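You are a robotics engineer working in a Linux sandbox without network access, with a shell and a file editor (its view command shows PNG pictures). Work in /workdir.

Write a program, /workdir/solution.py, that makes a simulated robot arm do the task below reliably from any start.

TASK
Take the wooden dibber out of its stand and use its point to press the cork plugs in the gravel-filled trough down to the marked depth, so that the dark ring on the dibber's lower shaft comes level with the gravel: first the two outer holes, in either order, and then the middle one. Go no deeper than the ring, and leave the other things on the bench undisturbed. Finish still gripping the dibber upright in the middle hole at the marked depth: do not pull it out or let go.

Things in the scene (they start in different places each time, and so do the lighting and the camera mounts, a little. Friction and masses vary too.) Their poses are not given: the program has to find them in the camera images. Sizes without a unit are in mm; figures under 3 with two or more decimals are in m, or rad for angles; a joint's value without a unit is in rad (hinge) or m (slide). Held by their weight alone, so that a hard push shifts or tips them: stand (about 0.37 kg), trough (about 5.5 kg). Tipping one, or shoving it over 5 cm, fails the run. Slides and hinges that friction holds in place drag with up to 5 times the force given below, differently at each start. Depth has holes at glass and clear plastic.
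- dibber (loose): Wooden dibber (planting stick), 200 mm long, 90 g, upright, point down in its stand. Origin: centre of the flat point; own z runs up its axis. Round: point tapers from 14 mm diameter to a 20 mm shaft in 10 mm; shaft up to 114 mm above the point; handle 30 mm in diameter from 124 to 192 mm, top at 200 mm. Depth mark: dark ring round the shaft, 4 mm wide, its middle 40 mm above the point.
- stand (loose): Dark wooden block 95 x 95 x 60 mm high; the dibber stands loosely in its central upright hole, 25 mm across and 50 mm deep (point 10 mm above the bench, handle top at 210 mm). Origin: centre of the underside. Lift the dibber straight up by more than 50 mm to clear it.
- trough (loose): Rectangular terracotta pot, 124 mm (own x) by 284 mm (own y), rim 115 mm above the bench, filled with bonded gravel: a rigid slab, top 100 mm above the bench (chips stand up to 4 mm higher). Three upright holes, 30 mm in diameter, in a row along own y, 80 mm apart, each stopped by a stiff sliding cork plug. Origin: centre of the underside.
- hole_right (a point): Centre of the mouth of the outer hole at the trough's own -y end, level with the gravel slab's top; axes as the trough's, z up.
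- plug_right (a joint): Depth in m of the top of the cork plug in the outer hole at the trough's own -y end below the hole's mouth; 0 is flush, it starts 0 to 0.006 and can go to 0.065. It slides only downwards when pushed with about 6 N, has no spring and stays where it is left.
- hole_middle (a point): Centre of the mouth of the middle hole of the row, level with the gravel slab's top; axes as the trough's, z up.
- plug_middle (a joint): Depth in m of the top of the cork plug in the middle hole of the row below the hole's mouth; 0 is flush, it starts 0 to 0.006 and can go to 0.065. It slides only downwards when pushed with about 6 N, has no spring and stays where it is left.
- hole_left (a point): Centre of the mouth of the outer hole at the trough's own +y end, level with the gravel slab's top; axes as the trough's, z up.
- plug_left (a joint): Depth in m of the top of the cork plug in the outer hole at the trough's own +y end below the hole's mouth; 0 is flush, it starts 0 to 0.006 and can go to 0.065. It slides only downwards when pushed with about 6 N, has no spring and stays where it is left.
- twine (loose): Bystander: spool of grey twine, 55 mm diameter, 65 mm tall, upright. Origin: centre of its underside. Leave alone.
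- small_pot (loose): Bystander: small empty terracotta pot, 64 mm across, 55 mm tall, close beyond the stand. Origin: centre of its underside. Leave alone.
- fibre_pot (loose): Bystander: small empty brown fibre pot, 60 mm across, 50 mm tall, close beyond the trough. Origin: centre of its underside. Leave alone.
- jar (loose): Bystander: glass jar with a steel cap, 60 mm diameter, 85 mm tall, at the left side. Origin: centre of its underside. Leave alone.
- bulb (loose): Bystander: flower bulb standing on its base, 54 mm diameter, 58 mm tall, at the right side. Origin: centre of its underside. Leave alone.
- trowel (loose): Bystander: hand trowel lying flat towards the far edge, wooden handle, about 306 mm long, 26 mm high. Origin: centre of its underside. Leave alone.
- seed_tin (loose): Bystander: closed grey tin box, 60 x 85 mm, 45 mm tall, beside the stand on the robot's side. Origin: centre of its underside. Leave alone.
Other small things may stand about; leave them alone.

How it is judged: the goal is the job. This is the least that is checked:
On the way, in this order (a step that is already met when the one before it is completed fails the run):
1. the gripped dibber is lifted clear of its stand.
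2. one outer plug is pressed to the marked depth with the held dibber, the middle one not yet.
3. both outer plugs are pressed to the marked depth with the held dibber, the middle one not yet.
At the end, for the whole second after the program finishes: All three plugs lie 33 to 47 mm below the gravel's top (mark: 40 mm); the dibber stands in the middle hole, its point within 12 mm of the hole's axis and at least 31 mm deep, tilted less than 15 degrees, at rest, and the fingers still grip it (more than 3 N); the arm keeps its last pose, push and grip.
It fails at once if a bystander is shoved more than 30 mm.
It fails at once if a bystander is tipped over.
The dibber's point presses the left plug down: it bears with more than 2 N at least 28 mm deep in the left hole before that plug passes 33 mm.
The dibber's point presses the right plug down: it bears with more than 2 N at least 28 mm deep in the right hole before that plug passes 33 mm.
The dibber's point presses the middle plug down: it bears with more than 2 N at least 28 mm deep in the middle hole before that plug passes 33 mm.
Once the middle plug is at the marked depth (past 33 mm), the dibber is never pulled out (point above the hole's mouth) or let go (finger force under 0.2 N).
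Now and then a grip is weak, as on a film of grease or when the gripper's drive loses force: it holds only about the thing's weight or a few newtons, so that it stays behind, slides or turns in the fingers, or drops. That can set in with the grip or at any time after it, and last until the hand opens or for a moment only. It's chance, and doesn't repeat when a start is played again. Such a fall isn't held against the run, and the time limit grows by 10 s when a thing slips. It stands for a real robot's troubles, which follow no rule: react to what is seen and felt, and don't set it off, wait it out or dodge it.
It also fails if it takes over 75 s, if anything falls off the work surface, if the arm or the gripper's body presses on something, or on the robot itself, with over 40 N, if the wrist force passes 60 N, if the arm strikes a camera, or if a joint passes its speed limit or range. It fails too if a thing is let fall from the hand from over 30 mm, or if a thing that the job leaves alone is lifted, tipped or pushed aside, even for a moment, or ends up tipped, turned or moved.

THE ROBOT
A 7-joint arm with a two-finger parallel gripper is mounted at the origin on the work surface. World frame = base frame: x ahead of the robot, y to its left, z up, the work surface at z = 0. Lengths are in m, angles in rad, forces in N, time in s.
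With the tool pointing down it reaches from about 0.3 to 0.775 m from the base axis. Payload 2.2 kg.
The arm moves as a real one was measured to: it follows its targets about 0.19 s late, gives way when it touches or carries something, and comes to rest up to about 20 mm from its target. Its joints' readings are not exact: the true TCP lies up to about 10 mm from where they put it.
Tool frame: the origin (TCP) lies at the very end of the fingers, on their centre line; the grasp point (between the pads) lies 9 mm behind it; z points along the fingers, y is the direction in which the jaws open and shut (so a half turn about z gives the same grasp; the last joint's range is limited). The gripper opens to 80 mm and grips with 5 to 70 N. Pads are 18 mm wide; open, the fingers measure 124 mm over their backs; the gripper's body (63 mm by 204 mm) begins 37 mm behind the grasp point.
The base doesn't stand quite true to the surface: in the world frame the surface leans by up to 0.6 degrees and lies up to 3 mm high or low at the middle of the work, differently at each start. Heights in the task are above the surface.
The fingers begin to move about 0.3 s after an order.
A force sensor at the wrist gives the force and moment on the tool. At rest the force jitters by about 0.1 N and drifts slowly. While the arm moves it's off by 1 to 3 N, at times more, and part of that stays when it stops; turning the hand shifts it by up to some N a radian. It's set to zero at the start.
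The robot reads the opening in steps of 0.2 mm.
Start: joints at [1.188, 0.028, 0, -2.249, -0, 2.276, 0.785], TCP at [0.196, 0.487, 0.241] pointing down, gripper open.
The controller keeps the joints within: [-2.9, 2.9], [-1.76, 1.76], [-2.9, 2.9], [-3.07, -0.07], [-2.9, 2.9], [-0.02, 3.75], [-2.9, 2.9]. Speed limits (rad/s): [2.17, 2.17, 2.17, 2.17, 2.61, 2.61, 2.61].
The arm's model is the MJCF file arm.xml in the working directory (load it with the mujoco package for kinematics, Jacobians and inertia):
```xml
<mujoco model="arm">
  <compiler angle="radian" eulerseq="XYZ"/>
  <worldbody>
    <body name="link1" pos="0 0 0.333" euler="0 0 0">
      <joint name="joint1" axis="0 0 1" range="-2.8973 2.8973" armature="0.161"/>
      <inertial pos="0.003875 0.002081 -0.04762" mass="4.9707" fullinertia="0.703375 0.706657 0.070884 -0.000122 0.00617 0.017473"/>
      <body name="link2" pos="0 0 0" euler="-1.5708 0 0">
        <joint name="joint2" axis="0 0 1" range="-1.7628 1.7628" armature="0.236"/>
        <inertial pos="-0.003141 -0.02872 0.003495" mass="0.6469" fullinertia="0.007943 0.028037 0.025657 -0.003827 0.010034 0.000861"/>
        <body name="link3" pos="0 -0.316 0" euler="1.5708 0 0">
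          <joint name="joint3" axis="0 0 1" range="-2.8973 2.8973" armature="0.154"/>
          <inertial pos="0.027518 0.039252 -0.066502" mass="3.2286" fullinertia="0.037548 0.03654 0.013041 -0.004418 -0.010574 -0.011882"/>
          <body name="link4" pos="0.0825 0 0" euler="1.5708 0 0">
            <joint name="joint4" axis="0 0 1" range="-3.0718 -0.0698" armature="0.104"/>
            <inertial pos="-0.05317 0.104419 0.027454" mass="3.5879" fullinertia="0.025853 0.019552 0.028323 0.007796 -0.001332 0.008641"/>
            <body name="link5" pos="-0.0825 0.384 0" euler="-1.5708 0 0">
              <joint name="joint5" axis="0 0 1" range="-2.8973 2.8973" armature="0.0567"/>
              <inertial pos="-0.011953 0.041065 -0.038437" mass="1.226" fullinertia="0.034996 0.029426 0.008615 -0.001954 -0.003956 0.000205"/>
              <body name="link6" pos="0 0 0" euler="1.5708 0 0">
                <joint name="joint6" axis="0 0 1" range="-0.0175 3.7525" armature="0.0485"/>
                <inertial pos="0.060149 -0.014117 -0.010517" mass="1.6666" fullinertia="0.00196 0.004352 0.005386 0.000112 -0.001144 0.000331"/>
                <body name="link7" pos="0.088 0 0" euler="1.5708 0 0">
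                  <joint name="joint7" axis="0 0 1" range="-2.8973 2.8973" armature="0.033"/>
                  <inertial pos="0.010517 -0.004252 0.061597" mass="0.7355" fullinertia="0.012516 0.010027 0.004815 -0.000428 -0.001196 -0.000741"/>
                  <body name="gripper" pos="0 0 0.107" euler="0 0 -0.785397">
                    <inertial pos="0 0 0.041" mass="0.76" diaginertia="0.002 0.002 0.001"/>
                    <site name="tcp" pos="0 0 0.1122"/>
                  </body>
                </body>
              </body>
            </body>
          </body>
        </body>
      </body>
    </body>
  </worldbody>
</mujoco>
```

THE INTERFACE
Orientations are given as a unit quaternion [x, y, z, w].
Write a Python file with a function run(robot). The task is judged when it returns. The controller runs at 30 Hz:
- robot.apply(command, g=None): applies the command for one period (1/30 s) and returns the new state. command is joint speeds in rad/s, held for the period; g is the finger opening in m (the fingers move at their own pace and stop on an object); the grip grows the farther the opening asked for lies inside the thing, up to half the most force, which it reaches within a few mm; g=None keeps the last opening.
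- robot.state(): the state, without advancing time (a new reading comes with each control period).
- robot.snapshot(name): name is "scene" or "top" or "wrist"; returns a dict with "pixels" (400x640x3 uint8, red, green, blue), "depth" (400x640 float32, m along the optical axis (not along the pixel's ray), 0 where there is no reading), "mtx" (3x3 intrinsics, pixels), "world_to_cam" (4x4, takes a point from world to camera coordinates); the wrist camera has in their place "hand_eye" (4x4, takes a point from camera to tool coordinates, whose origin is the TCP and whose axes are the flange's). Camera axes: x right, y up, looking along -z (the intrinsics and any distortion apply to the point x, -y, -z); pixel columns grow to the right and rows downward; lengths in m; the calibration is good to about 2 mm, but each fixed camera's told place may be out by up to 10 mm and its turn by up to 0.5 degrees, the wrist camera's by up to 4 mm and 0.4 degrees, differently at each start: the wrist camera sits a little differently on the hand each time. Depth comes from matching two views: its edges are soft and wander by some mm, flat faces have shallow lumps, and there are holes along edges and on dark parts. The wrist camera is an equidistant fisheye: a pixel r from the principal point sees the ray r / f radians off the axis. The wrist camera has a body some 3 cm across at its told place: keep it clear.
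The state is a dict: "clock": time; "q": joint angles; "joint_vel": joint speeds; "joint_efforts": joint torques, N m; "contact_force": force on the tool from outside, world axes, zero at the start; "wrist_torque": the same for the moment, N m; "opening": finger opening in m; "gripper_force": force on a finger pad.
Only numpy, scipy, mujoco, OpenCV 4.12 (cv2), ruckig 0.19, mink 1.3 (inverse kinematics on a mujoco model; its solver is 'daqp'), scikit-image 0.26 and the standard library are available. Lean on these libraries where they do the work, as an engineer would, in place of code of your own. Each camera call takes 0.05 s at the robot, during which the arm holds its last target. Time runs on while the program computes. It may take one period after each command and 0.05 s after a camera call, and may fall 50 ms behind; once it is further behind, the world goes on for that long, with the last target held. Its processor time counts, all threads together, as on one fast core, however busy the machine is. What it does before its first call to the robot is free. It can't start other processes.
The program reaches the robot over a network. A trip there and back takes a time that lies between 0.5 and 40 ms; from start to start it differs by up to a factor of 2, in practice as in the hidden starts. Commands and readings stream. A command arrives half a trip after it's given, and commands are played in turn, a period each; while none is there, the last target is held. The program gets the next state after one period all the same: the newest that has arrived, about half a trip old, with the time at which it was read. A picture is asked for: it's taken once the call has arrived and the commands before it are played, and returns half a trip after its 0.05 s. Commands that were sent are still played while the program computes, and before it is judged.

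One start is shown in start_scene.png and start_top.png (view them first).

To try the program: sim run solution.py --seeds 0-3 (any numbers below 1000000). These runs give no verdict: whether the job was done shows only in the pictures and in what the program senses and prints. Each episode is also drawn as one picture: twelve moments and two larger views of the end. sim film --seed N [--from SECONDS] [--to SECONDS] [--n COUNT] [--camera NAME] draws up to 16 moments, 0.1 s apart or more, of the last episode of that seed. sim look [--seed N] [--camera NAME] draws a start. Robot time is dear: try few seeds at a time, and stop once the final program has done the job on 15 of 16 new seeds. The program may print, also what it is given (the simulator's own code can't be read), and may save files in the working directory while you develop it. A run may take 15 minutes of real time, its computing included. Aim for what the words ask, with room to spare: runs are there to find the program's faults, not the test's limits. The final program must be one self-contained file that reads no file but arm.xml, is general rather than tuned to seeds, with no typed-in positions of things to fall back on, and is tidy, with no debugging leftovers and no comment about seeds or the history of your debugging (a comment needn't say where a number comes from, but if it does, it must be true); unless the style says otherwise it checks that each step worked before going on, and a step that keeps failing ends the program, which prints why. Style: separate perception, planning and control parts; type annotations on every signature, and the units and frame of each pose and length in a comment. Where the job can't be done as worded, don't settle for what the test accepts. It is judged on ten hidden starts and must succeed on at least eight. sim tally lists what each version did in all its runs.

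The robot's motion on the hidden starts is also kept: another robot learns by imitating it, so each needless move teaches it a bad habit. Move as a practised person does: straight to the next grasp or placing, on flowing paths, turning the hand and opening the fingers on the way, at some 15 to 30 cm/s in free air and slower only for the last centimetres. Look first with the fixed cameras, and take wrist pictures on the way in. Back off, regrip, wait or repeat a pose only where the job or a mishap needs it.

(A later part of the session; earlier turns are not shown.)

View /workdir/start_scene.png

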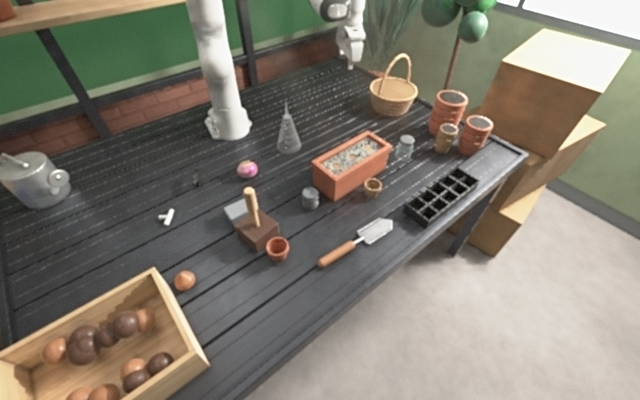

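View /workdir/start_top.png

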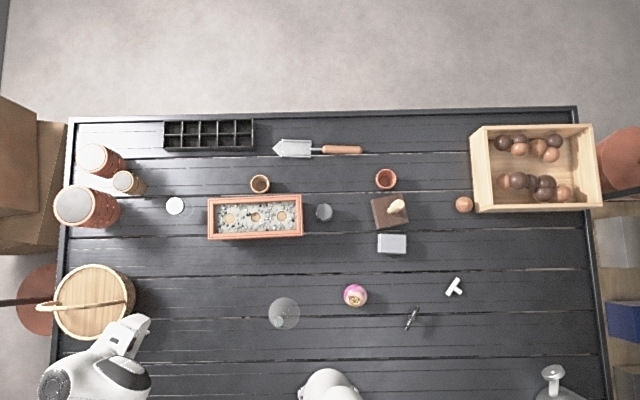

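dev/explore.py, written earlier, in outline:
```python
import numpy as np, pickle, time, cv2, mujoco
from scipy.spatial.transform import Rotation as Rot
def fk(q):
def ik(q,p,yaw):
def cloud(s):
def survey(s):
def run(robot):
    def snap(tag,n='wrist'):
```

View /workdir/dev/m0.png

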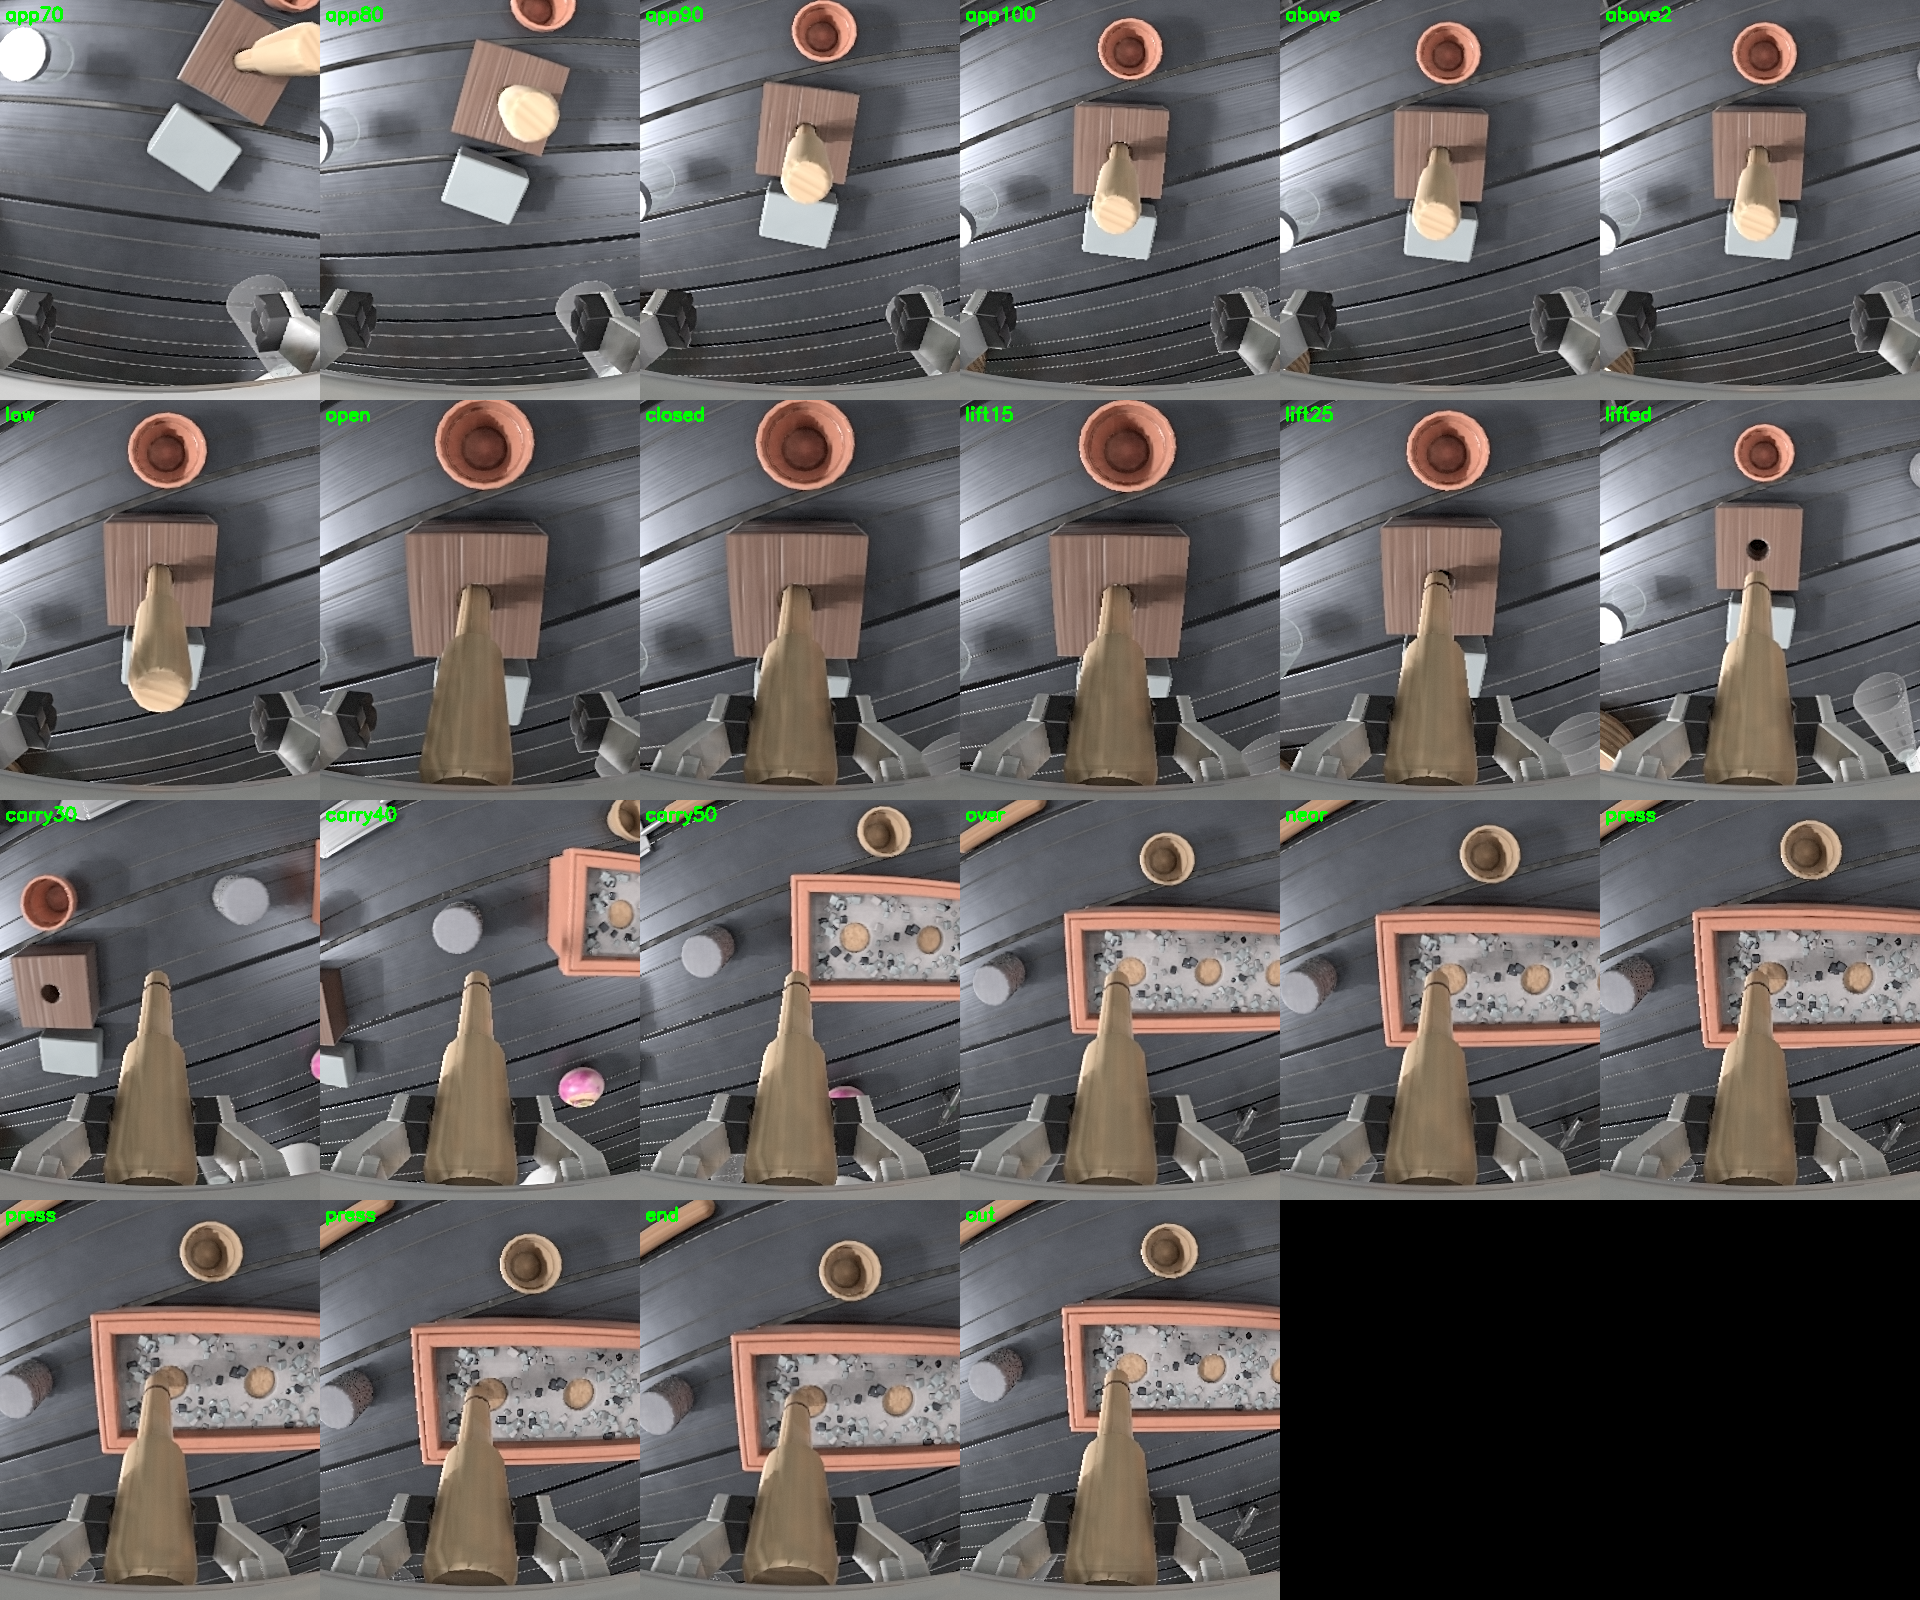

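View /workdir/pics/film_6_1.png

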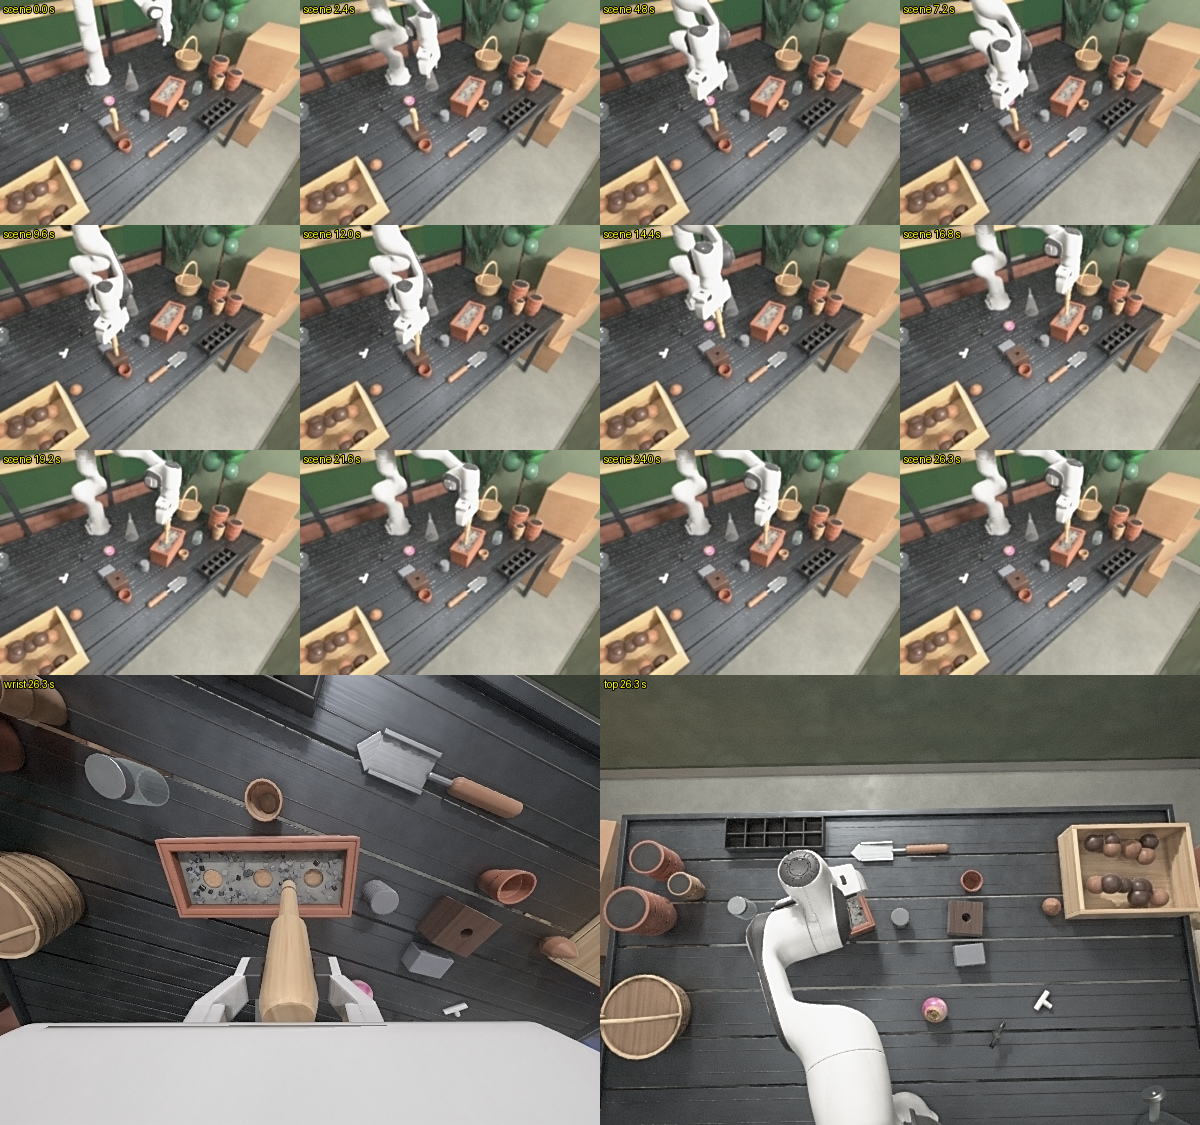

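```bash
cd /workdir; cat > dev/id.py <<'E'
import numpy as np,pickle,glob,cv2,sys,mujoco
sys.path.insert(0,'dev')
from explore import fk,Rot,m,d
from scipy.signal import savgol_filter
np.set_printoptions(precision=2,suppress=True,linewidth=200)
for f in sorted(glob.glob('dev/ex_*.pkl')):
  D=pickle.load(open(f,'rb'));L=D['log']
  t=np.array([l['clock'] for l in L]);q=np.array([l['q'] for l in L]);v=np.array([l['joint_vel'] for l in L]);qc=np.array([l['qc'] for l in L]);tau=np.array([l['joint_efforts'] for l in L]);F=np.array([np.r_[l['contact_force'],l['wrist_torque']] for l in L])
  a=np.gradient(savgol_filter(v,7,2,axis=0),t,axis=0)
  G=[];Js=[];ID=[]
  for i in range(len(L)):
    Js.append(fk(q[i])[2]);d.qvel[:]=0;mujoco.mj_forward(m,d);G.append(d.qfrc_bias.copy());d.qvel[:]=v[i];mujoco.mj_forward(m,d);M=np.zeros(7);mujoco.mj_mulM(m,d,M,a[i]);ID.append(M+d.qfrc_bias)
  G=np.array(G);Js=np.array(Js);ID=np.array(ID)
  res=tau-ID+np.einsum('nij,ni->nj',Js,F)
  print('resid eff',res.mean(0),res.std(0))
  for lag in (0,1,2,3):
    # dyn: ID-G-J^T F = K e - D v - fric
    A=[];b=[]
    for i in range(5,len(L)):
      e=qc[i-lag]-q[i];J=Js[i]
      row=np.c_[np.diag(e),J[:3].T@J[:3]@e,J[3:].T@J[3:]@e,-np.diag(v[i]),-J[:3].T@J[:3]@v[i],-J[3:].T@J[3:]@v[i],-np.diag(np.sign(v[i])),np.eye(7)]
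      y=ID[i]-G[i]-J.T@F[i];k=abs(v[i])>.008
      A.append(row[k]);b.append(y[k])
    A=np.vstack(A);b=np.concatenate(b);c=np.linalg.lstsq(A,b,rcond=None)[0]
    print(lag,'rms',np.std(A@c-b),'\n K',c[:9],'\n D',c[9:18],'\n fr',c[18:25],'b',c[25:])
E
python dev/id.py
cat > dev/v3.py <<'E'
import numpy as np,pickle,glob,cv2,sys
for j,f in enumerate(sorted(glob.glob('dev/ex_*.pkl'))):
    D=pickle.load(open(f,'rb'));ims=[]
    for p in D['pics']:
        if p['tag'] not in('above','closed','lifted','near'):continue
        w=p['img'];hw=cv2.applyColorMap(np.clip((w['depth']-.05)/.3*255,0,255).astype('u1'),cv2.COLORMAP_TURBO);hw[w['depth']==0]=0
        ims.append(cv2.resize(np.vstack([w['pixels'][100:,220:420,::-1],hw[100:,220:420]]),None,fx=2.4,fy=2.4,interpolation=cv2.INTER_NEAREST))
    cv2.imwrite(f'dev/m{j}.png',np.hstack(ims))
E
python dev/v3.py
```

View /workdir/dev/m1.png

```text
resid eff [-1.01 -1.19  0.01  0.78 -0.02 -0.06  0.05] [0.43 0.93 0.52 0.91 0.25 0.76 0.43]
0 rms 0.6250839916569831 
 K [-14.63  24.6  -56.69  14.12  -0.    40.98  -2.73 368.21  17.49] 
 D [  0.46   8.64 190.69   4.41   0.     6.68  -0.23  53.6    3.12] 
 fr [ 0.38  0.66 -2.36  0.86  0.09  1.34  0.28] b [ 0.38  1.12  0.77 -0.58  0.37  0.07 -0.11]
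1 rms 0.4821002808435644 
 K [  6.17  35.24 -64.81  17.25  -0.    39.33   0.1  369.5   15.21] 
 D [  3.39   9.69 188.95   5.03   0.     5.22   0.1   42.98   2.4 ] 
 fr [ 0.43  0.91 -2.47  0.88  0.1   1.27  0.29] b [ 0.43  1.14  0.74 -0.49  0.35  0.07 -0.06]
2 rms 0.40746757402662004 
 K [ 23.39  46.19 -72.97  19.38  -0.    31.87   3.31 366.94  11.93] 
 D [  4.7   10.32 186.53   5.16   0.     3.2    0.28  31.09   1.7 ] 
 fr [ 0.44  1.11 -2.45  0.91  0.11  0.99  0.29] b [ 0.44  1.16  0.81 -0.4   0.32  0.05 -0.01]
3 rms 0.4249047829648961 
 K [ 32.41  54.11 -80.42  18.81  -0.    20.18   6.5  366.53   7.57] 
 D [  3.98   9.89 184.28   4.5    0.     1.36   0.2   20.1    1.13] 
 fr [ 0.41  1.23 -2.48  0.9   0.12  0.55  0.27] b [ 0.41  1.17  0.8  -0.33  0.27  0.02  0.05]
resid eff [-0.14 -0.87  0.04  0.6   0.11 -0.09 -0.05] [0.6  0.94 0.61 0.85 0.41 0.82 0.43]
0 rms 0.5619159866352642 
 K [ -23.04   17.68   46.65    0.82 -167.39   39.18    4.62  375.29   18.54] 
 D [ -3.54   4.81 -20.99   0.62 -14.23   7.41   0.28  64.75   2.82] 
 fr [0.02 0.67 1.18 0.64 0.14 1.18 0.45] b [ 0.1   0.84  0.17 -0.41  0.14  0.31 -0.19]
1 rms 0.42734602042556247 
 K [  -4.87   28.55   33.15    3.67 -152.69   34.22    4.85  389.81   13.53] 
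 D [ -0.61   6.35  -6.36   1.7  -13.31   5.46   0.52  55.8    2.06] 
 fr [0.29 0.89 0.58 0.63 0.13 0.97 0.35] b [ 0.08  0.9   0.05 -0.33  0.11  0.25 -0.07]
2 rms 0.3629645001831078 
 K [   4.98   41.31   26.      6.26 -138.67   26.59    4.87  400.35    8.54] 
 D [  0.38   7.52   3.58   2.59 -12.6    3.51   0.66  44.46   1.51] 
 fr [0.42 1.15 0.17 0.61 0.12 0.68 0.25] b [ 0.08  0.97 -0.04 -0.26  0.08  0.2   0.03]
3 rms 0.39678682163727647 
 K [  -0.4    51.48   14.43    6.5  -126.28   18.18    4.41  410.16    3.89] 
 D [ -0.6    7.45   5.75   2.81 -12.13   2.02   0.71  32.89   1.25] 
 fr [ 0.33  1.34 -0.17  0.54  0.11  0.36  0.15] b [ 0.08  1.02 -0.08 -0.2   0.05  0.15  0.11]
```

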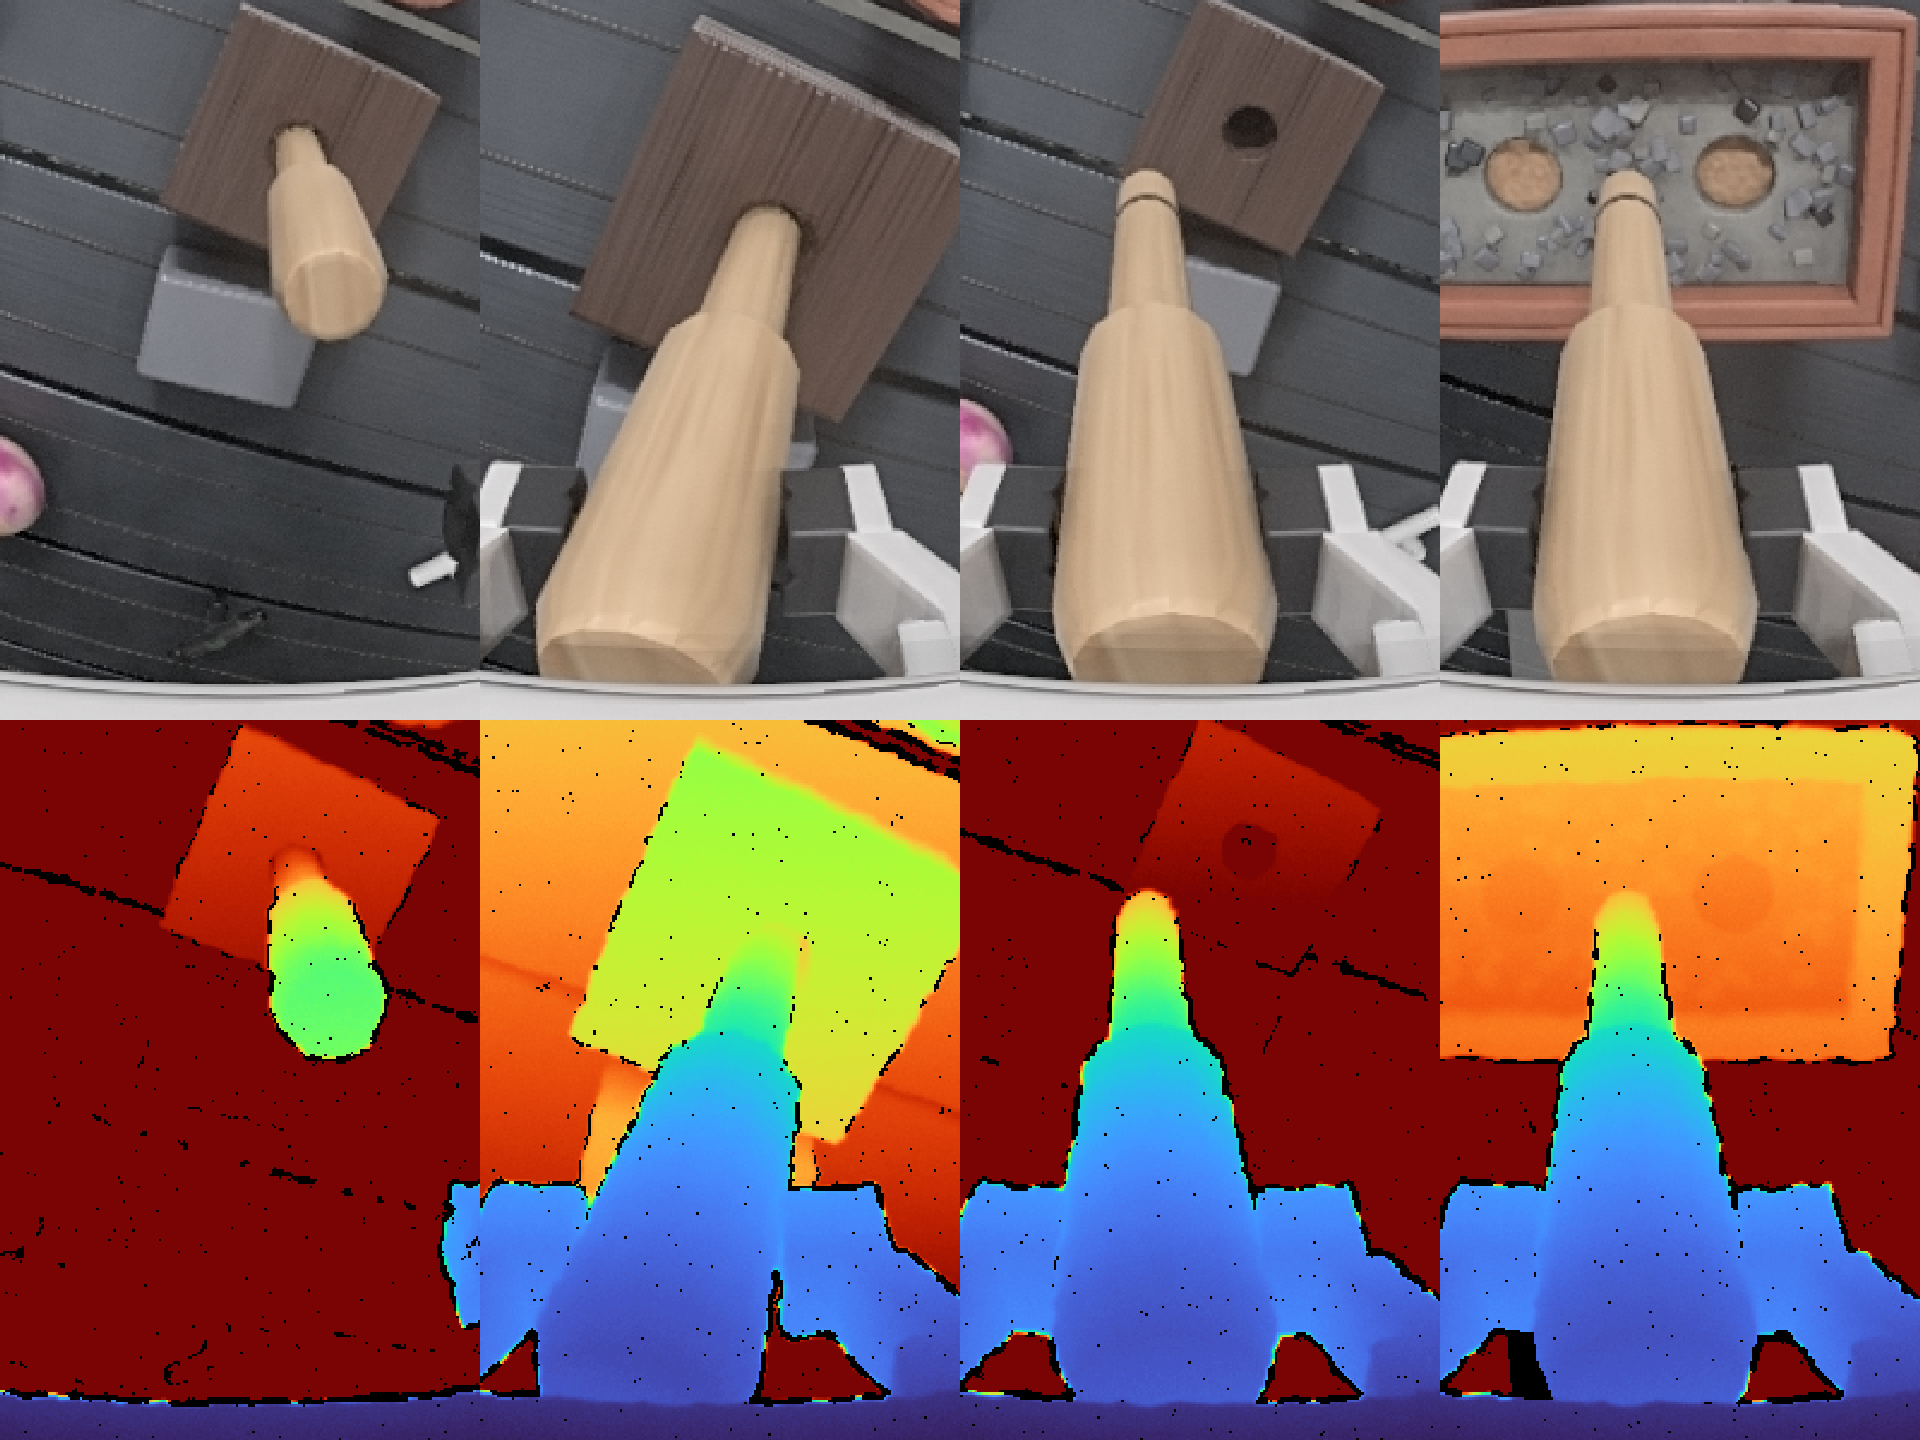

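```bash
cd /workdir; cat > dev/id2.py <<'E'
import numpy as np,pickle,glob,cv2,sys,mujoco
sys.path.insert(0,'dev')
from explore import fk,Rot,m,d
from scipy.signal import savgol_filter
np.set_printoptions(precision=2,suppress=True,linewidth=200)
Kq=np.array([40,30,50,25,35,25,10.]);Dq=np.array([4,6,5,5,3,2,1.]);Kx=np.array([400]*3+[15]*3);Dx=np.array([37]*3+[2]*3)
for f in sorted(glob.glob('dev/ex_*.pkl')):
  D=pickle.load(open(f,'rb'));L=D['log']
  t=np.array([l['clock'] for l in L]);q=np.array([l['q'] for l in L]);v=np.array([l['joint_vel'] for l in L]);qc=np.array([l['qc'] for l in L]);tau=np.array([l['joint_efforts'] for l in L]);F=np.array([np.r_[l['contact_force'],l['wrist_torque']] for l in L])
  a=np.gradient(savgol_filter(v,7,2,axis=0),t,axis=0)
  G=[];Js=[];ID=[]
  for i in range(len(L)):
    Js.append(fk(q[i])[2]);d.qvel[:]=0;mujoco.mj_forward(m,d);G.append(d.qfrc_bias.copy());d.qvel[:]=v[i];mujoco.mj_forward(m,d);M=np.zeros(7);mujoco.mj_mulM(m,d,M,a[i]);ID.append(M+d.qfrc_bias)
  G=np.array(G);Js=np.array(Js);ID=np.array(ID)
  ok=np.convolve(np.r_[0,np.diff(t)]>.05,np.ones(5))[:len(t)]==0
  for lag in (0,.5,1,1.5,2,2.5,3):
    n=np.arange(len(L));ql=np.stack([np.interp(n-lag,n,qc[:,j]) for j in range(7)],1)
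    e=ql-q;Je=np.einsum('nij,nj->ni',Js,e);Jv=np.einsum('nij,nj->ni',Js,v)
    T=lambda w:np.einsum('nij,ni->nj',Js,w)
    s3=np.array([1,1,1,0,0,0])
    X=np.stack([Kq*e,T(Kx*Je*s3),T(Kx*Je*(1-s3)),-Dq*v,-T(Dx*Jv*s3),-T(Dx*Jv*(1-s3))],-1)[ok]
    y=(tau-G)[ok];c=np.linalg.lstsq(X.reshape(-1,6),y.ravel(),rcond=None)[0]
    print(lag,c,(y-X@c).std(0),(y-X@c).mean(0),'| nominal',(y-X.sum(-1)).std(0))
  r=tau-ID+T(F)
  for j in range(7):
    print(j,[ '%.2f'%np.median(r[k,j]) if k.sum()>3 else '-' for k in [(v[:,j]>lo)&(v[:,j]<hi) for lo,hi in((-2,-.2),(-.2,-.05),(-.05,-.02),(-.02,-.005),(.005,.02),(.02,.05),(.05,.2),(.2,2))]])
  print(F[600:680:8])
E
python dev/id2.py
```

```text
0 [0.98 0.91 0.83 1.6  1.77 1.2 ] [0.5  0.93 0.3  0.63 0.13 0.32 0.1 ] [-0.13 -0.34 -0.16  0.12  0.04  0.03 -0.04] | nominal [2.28 1.08 1.66 1.09 0.39 0.52 0.33]
0.5 [1.03 0.92 0.79 1.59 1.6  1.05] [0.41 0.77 0.24 0.52 0.12 0.28 0.08] [-0.14 -0.37 -0.19  0.13  0.04  0.03 -0.03] | nominal [1.84 0.87 1.32 0.94 0.33 0.49 0.26]
1 [1.07 0.92 0.75 1.57 1.42 0.93] [0.32 0.62 0.19 0.41 0.11 0.24 0.06] [-0.15 -0.39 -0.22  0.14  0.04  0.03 -0.03] | nominal [1.41 0.67 0.99 0.8  0.26 0.46 0.19]
1.5 [1.1  0.92 0.73 1.5  1.23 0.83] [0.25 0.48 0.16 0.32 0.1  0.22 0.05] [-0.16 -0.41 -0.25  0.14  0.05  0.03 -0.03] | nominal [0.98 0.48 0.65 0.7  0.19 0.43 0.12]
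2 [1.13 0.92 0.71 1.42 1.04 0.73] [0.19 0.37 0.14 0.26 0.1  0.2  0.05] [-0.17 -0.43 -0.27  0.15  0.05  0.02 -0.02] | nominal [0.55 0.32 0.32 0.63 0.13 0.41 0.06]
2.5 [1.15 0.92 0.69 1.31 0.86 0.65] [0.15 0.33 0.14 0.25 0.1  0.19 0.06] [-0.18 -0.45 -0.28  0.15  0.05  0.02 -0.02] | nominal [0.16 0.26 0.08 0.61 0.08 0.38 0.02]
3 [1.16 0.92 0.67 1.18 0.68 0.57] [0.14 0.35 0.15 0.29 0.1  0.19 0.07] [-0.2  -0.46 -0.29  0.15  0.06  0.02 -0.02] | nominal [0.32 0.36 0.35 0.64 0.07 0.36 0.08]
0 ['-0.81', '-1.02', '-1.16', '-1.15', '-', '-', '-', '-']
1 ['-2.99', '-2.90', '-2.59', '-2.71', '-0.55', '-0.60', '-0.50', '-']
2 ['-', '-', '-', '-0.72', '0.47', '-', '-', '-']
3 ['-0.40', '-0.32', '-0.44', '-0.52', '1.46', '1.56', '1.57', '1.40']
4 ['-', '-', '-', '-', '-0.38', '-', '-', '-']
5 ['-0.73', '-0.89', '-0.92', '-0.89', '0.76', '0.73', '0.79', '0.93']
6 ['-0.44', '-0.45', '-', '-0.45', '0.47', '0.46', '0.45', '0.42']
[[-2.26 -0.51 19.33  0.05  0.6   0.02]
 [-1.75 -1.1  27.29 -0.    0.38  0.01]
 [-0.49 -2.43 33.86 -0.16  0.1  -0.  ]
 [-0.17 -1.7  33.44  0.03  0.02  0.01]
 [-0.29 -1.77 33.54  0.    0.03  0.  ]
 [-0.29 -1.81 33.47  0.01  0.03 -0.  ]
 [-0.23 -2.37 37.52 -0.14 -0.06 -0.  ]
 [ 0.08 -2.35 40.56 -0.18 -0.11 -0.  ]
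 [ 0.55 -2.07 35.65 -0.15 -0.25 -0.01]
 [ 1.25 -2.12 21.81 -0.2  -0.71 -0.02]]
0 [1.01 0.89 0.92 1.65 1.78 1.2 ] [0.49 1.   0.29 0.71 0.14 0.44 0.07] [ 0.02 -0.03 -0.06  0.17 -0.04  0.12 -0.05] | nominal [2.8  1.14 1.68 1.42 0.48 0.77 0.1 ]
0.5 [1.07 0.89 0.86 1.65 1.61 1.06] [0.41 0.85 0.23 0.59 0.12 0.38 0.06] [ 0.02 -0.06 -0.06  0.19 -0.03  0.11 -0.04] | nominal [2.26 0.94 1.32 1.25 0.41 0.72 0.08]
1 [1.12 0.9  0.8  1.62 1.43 0.93] [0.34 0.69 0.19 0.47 0.11 0.32 0.06] [ 0.02 -0.09 -0.06  0.21 -0.03  0.1  -0.04] | nominal [1.73 0.75 0.97 1.1  0.33 0.68 0.06]
1.5 [1.17 0.9  0.75 1.55 1.25 0.83] [0.29 0.56 0.16 0.37 0.1  0.27 0.06] [ 0.01 -0.11 -0.06  0.22 -0.03  0.09 -0.04] | nominal [1.21 0.58 0.62 0.98 0.25 0.64 0.04]
2 [1.2  0.9  0.71 1.47 1.07 0.74] [0.28 0.45 0.15 0.29 0.09 0.24 0.06] [ 0.01 -0.13 -0.06  0.24 -0.02  0.09 -0.03] | nominal [0.69 0.46 0.28 0.9  0.18 0.6  0.02]
2.5 [1.22 0.9  0.68 1.35 0.89 0.67] [0.28 0.38 0.15 0.26 0.09 0.22 0.06] [ 0.   -0.14 -0.06  0.25 -0.02  0.08 -0.03] | nominal [0.21 0.4  0.15 0.86 0.11 0.57 0.02]
3 [1.23 0.9  0.65 1.22 0.71 0.61] [0.3  0.39 0.16 0.29 0.09 0.2  0.07] [-0.01 -0.16 -0.06  0.27 -0.02  0.08 -0.02] | nominal [0.4  0.46 0.46 0.89 0.07 0.54 0.03]
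0 ['-0.52', '-0.85', '-0.97', '-0.74', '0.66', '0.61', '0.62', '0.38']
1 ['-1.99', '-2.29', '-2.54', '-2.47', '-0.13', '-0.05', '0.06', '0.06']
2 ['-', '-', '-', '-0.52', '0.74', '-', '-', '-']
3 ['-0.31', '-0.49', '-0.49', '-0.37', '1.29', '1.36', '1.26', '1.49']
4 ['-', '-', '-', '0.20', '0.93', '-', '-', '-']
5 ['-0.90', '-1.01', '-1.03', '-1.03', '0.69', '0.69', '0.68', '0.62']
6 ['-0.48', '-0.47', '-0.46', '-0.46', '0.47', '0.46', '0.46', '0.46']
[[-0.18  0.25 28.11  0.58  0.14  0.01]
 [ 0.63  0.09 37.41  0.75 -0.05  0.01]
 [ 0.87  0.75 40.74  0.9  -0.2  -0.  ]
 [ 1.    0.71 40.69  0.89 -0.19  0.  ]
 [ 0.84  0.77 40.76  0.91 -0.2   0.02]
 [ 0.85  0.81 40.79  0.9  -0.2   0.01]
 [ 1.55  0.45 47.83  0.89 -0.46  0.  ]
 [ 1.99  0.5  49.96  0.94 -0.52 -0.  ]
 [ 1.9   0.4  44.77  0.71 -0.43 -0.02]
 [ 1.01  0.78 32.3   0.45 -0.14 -0.06]]
```

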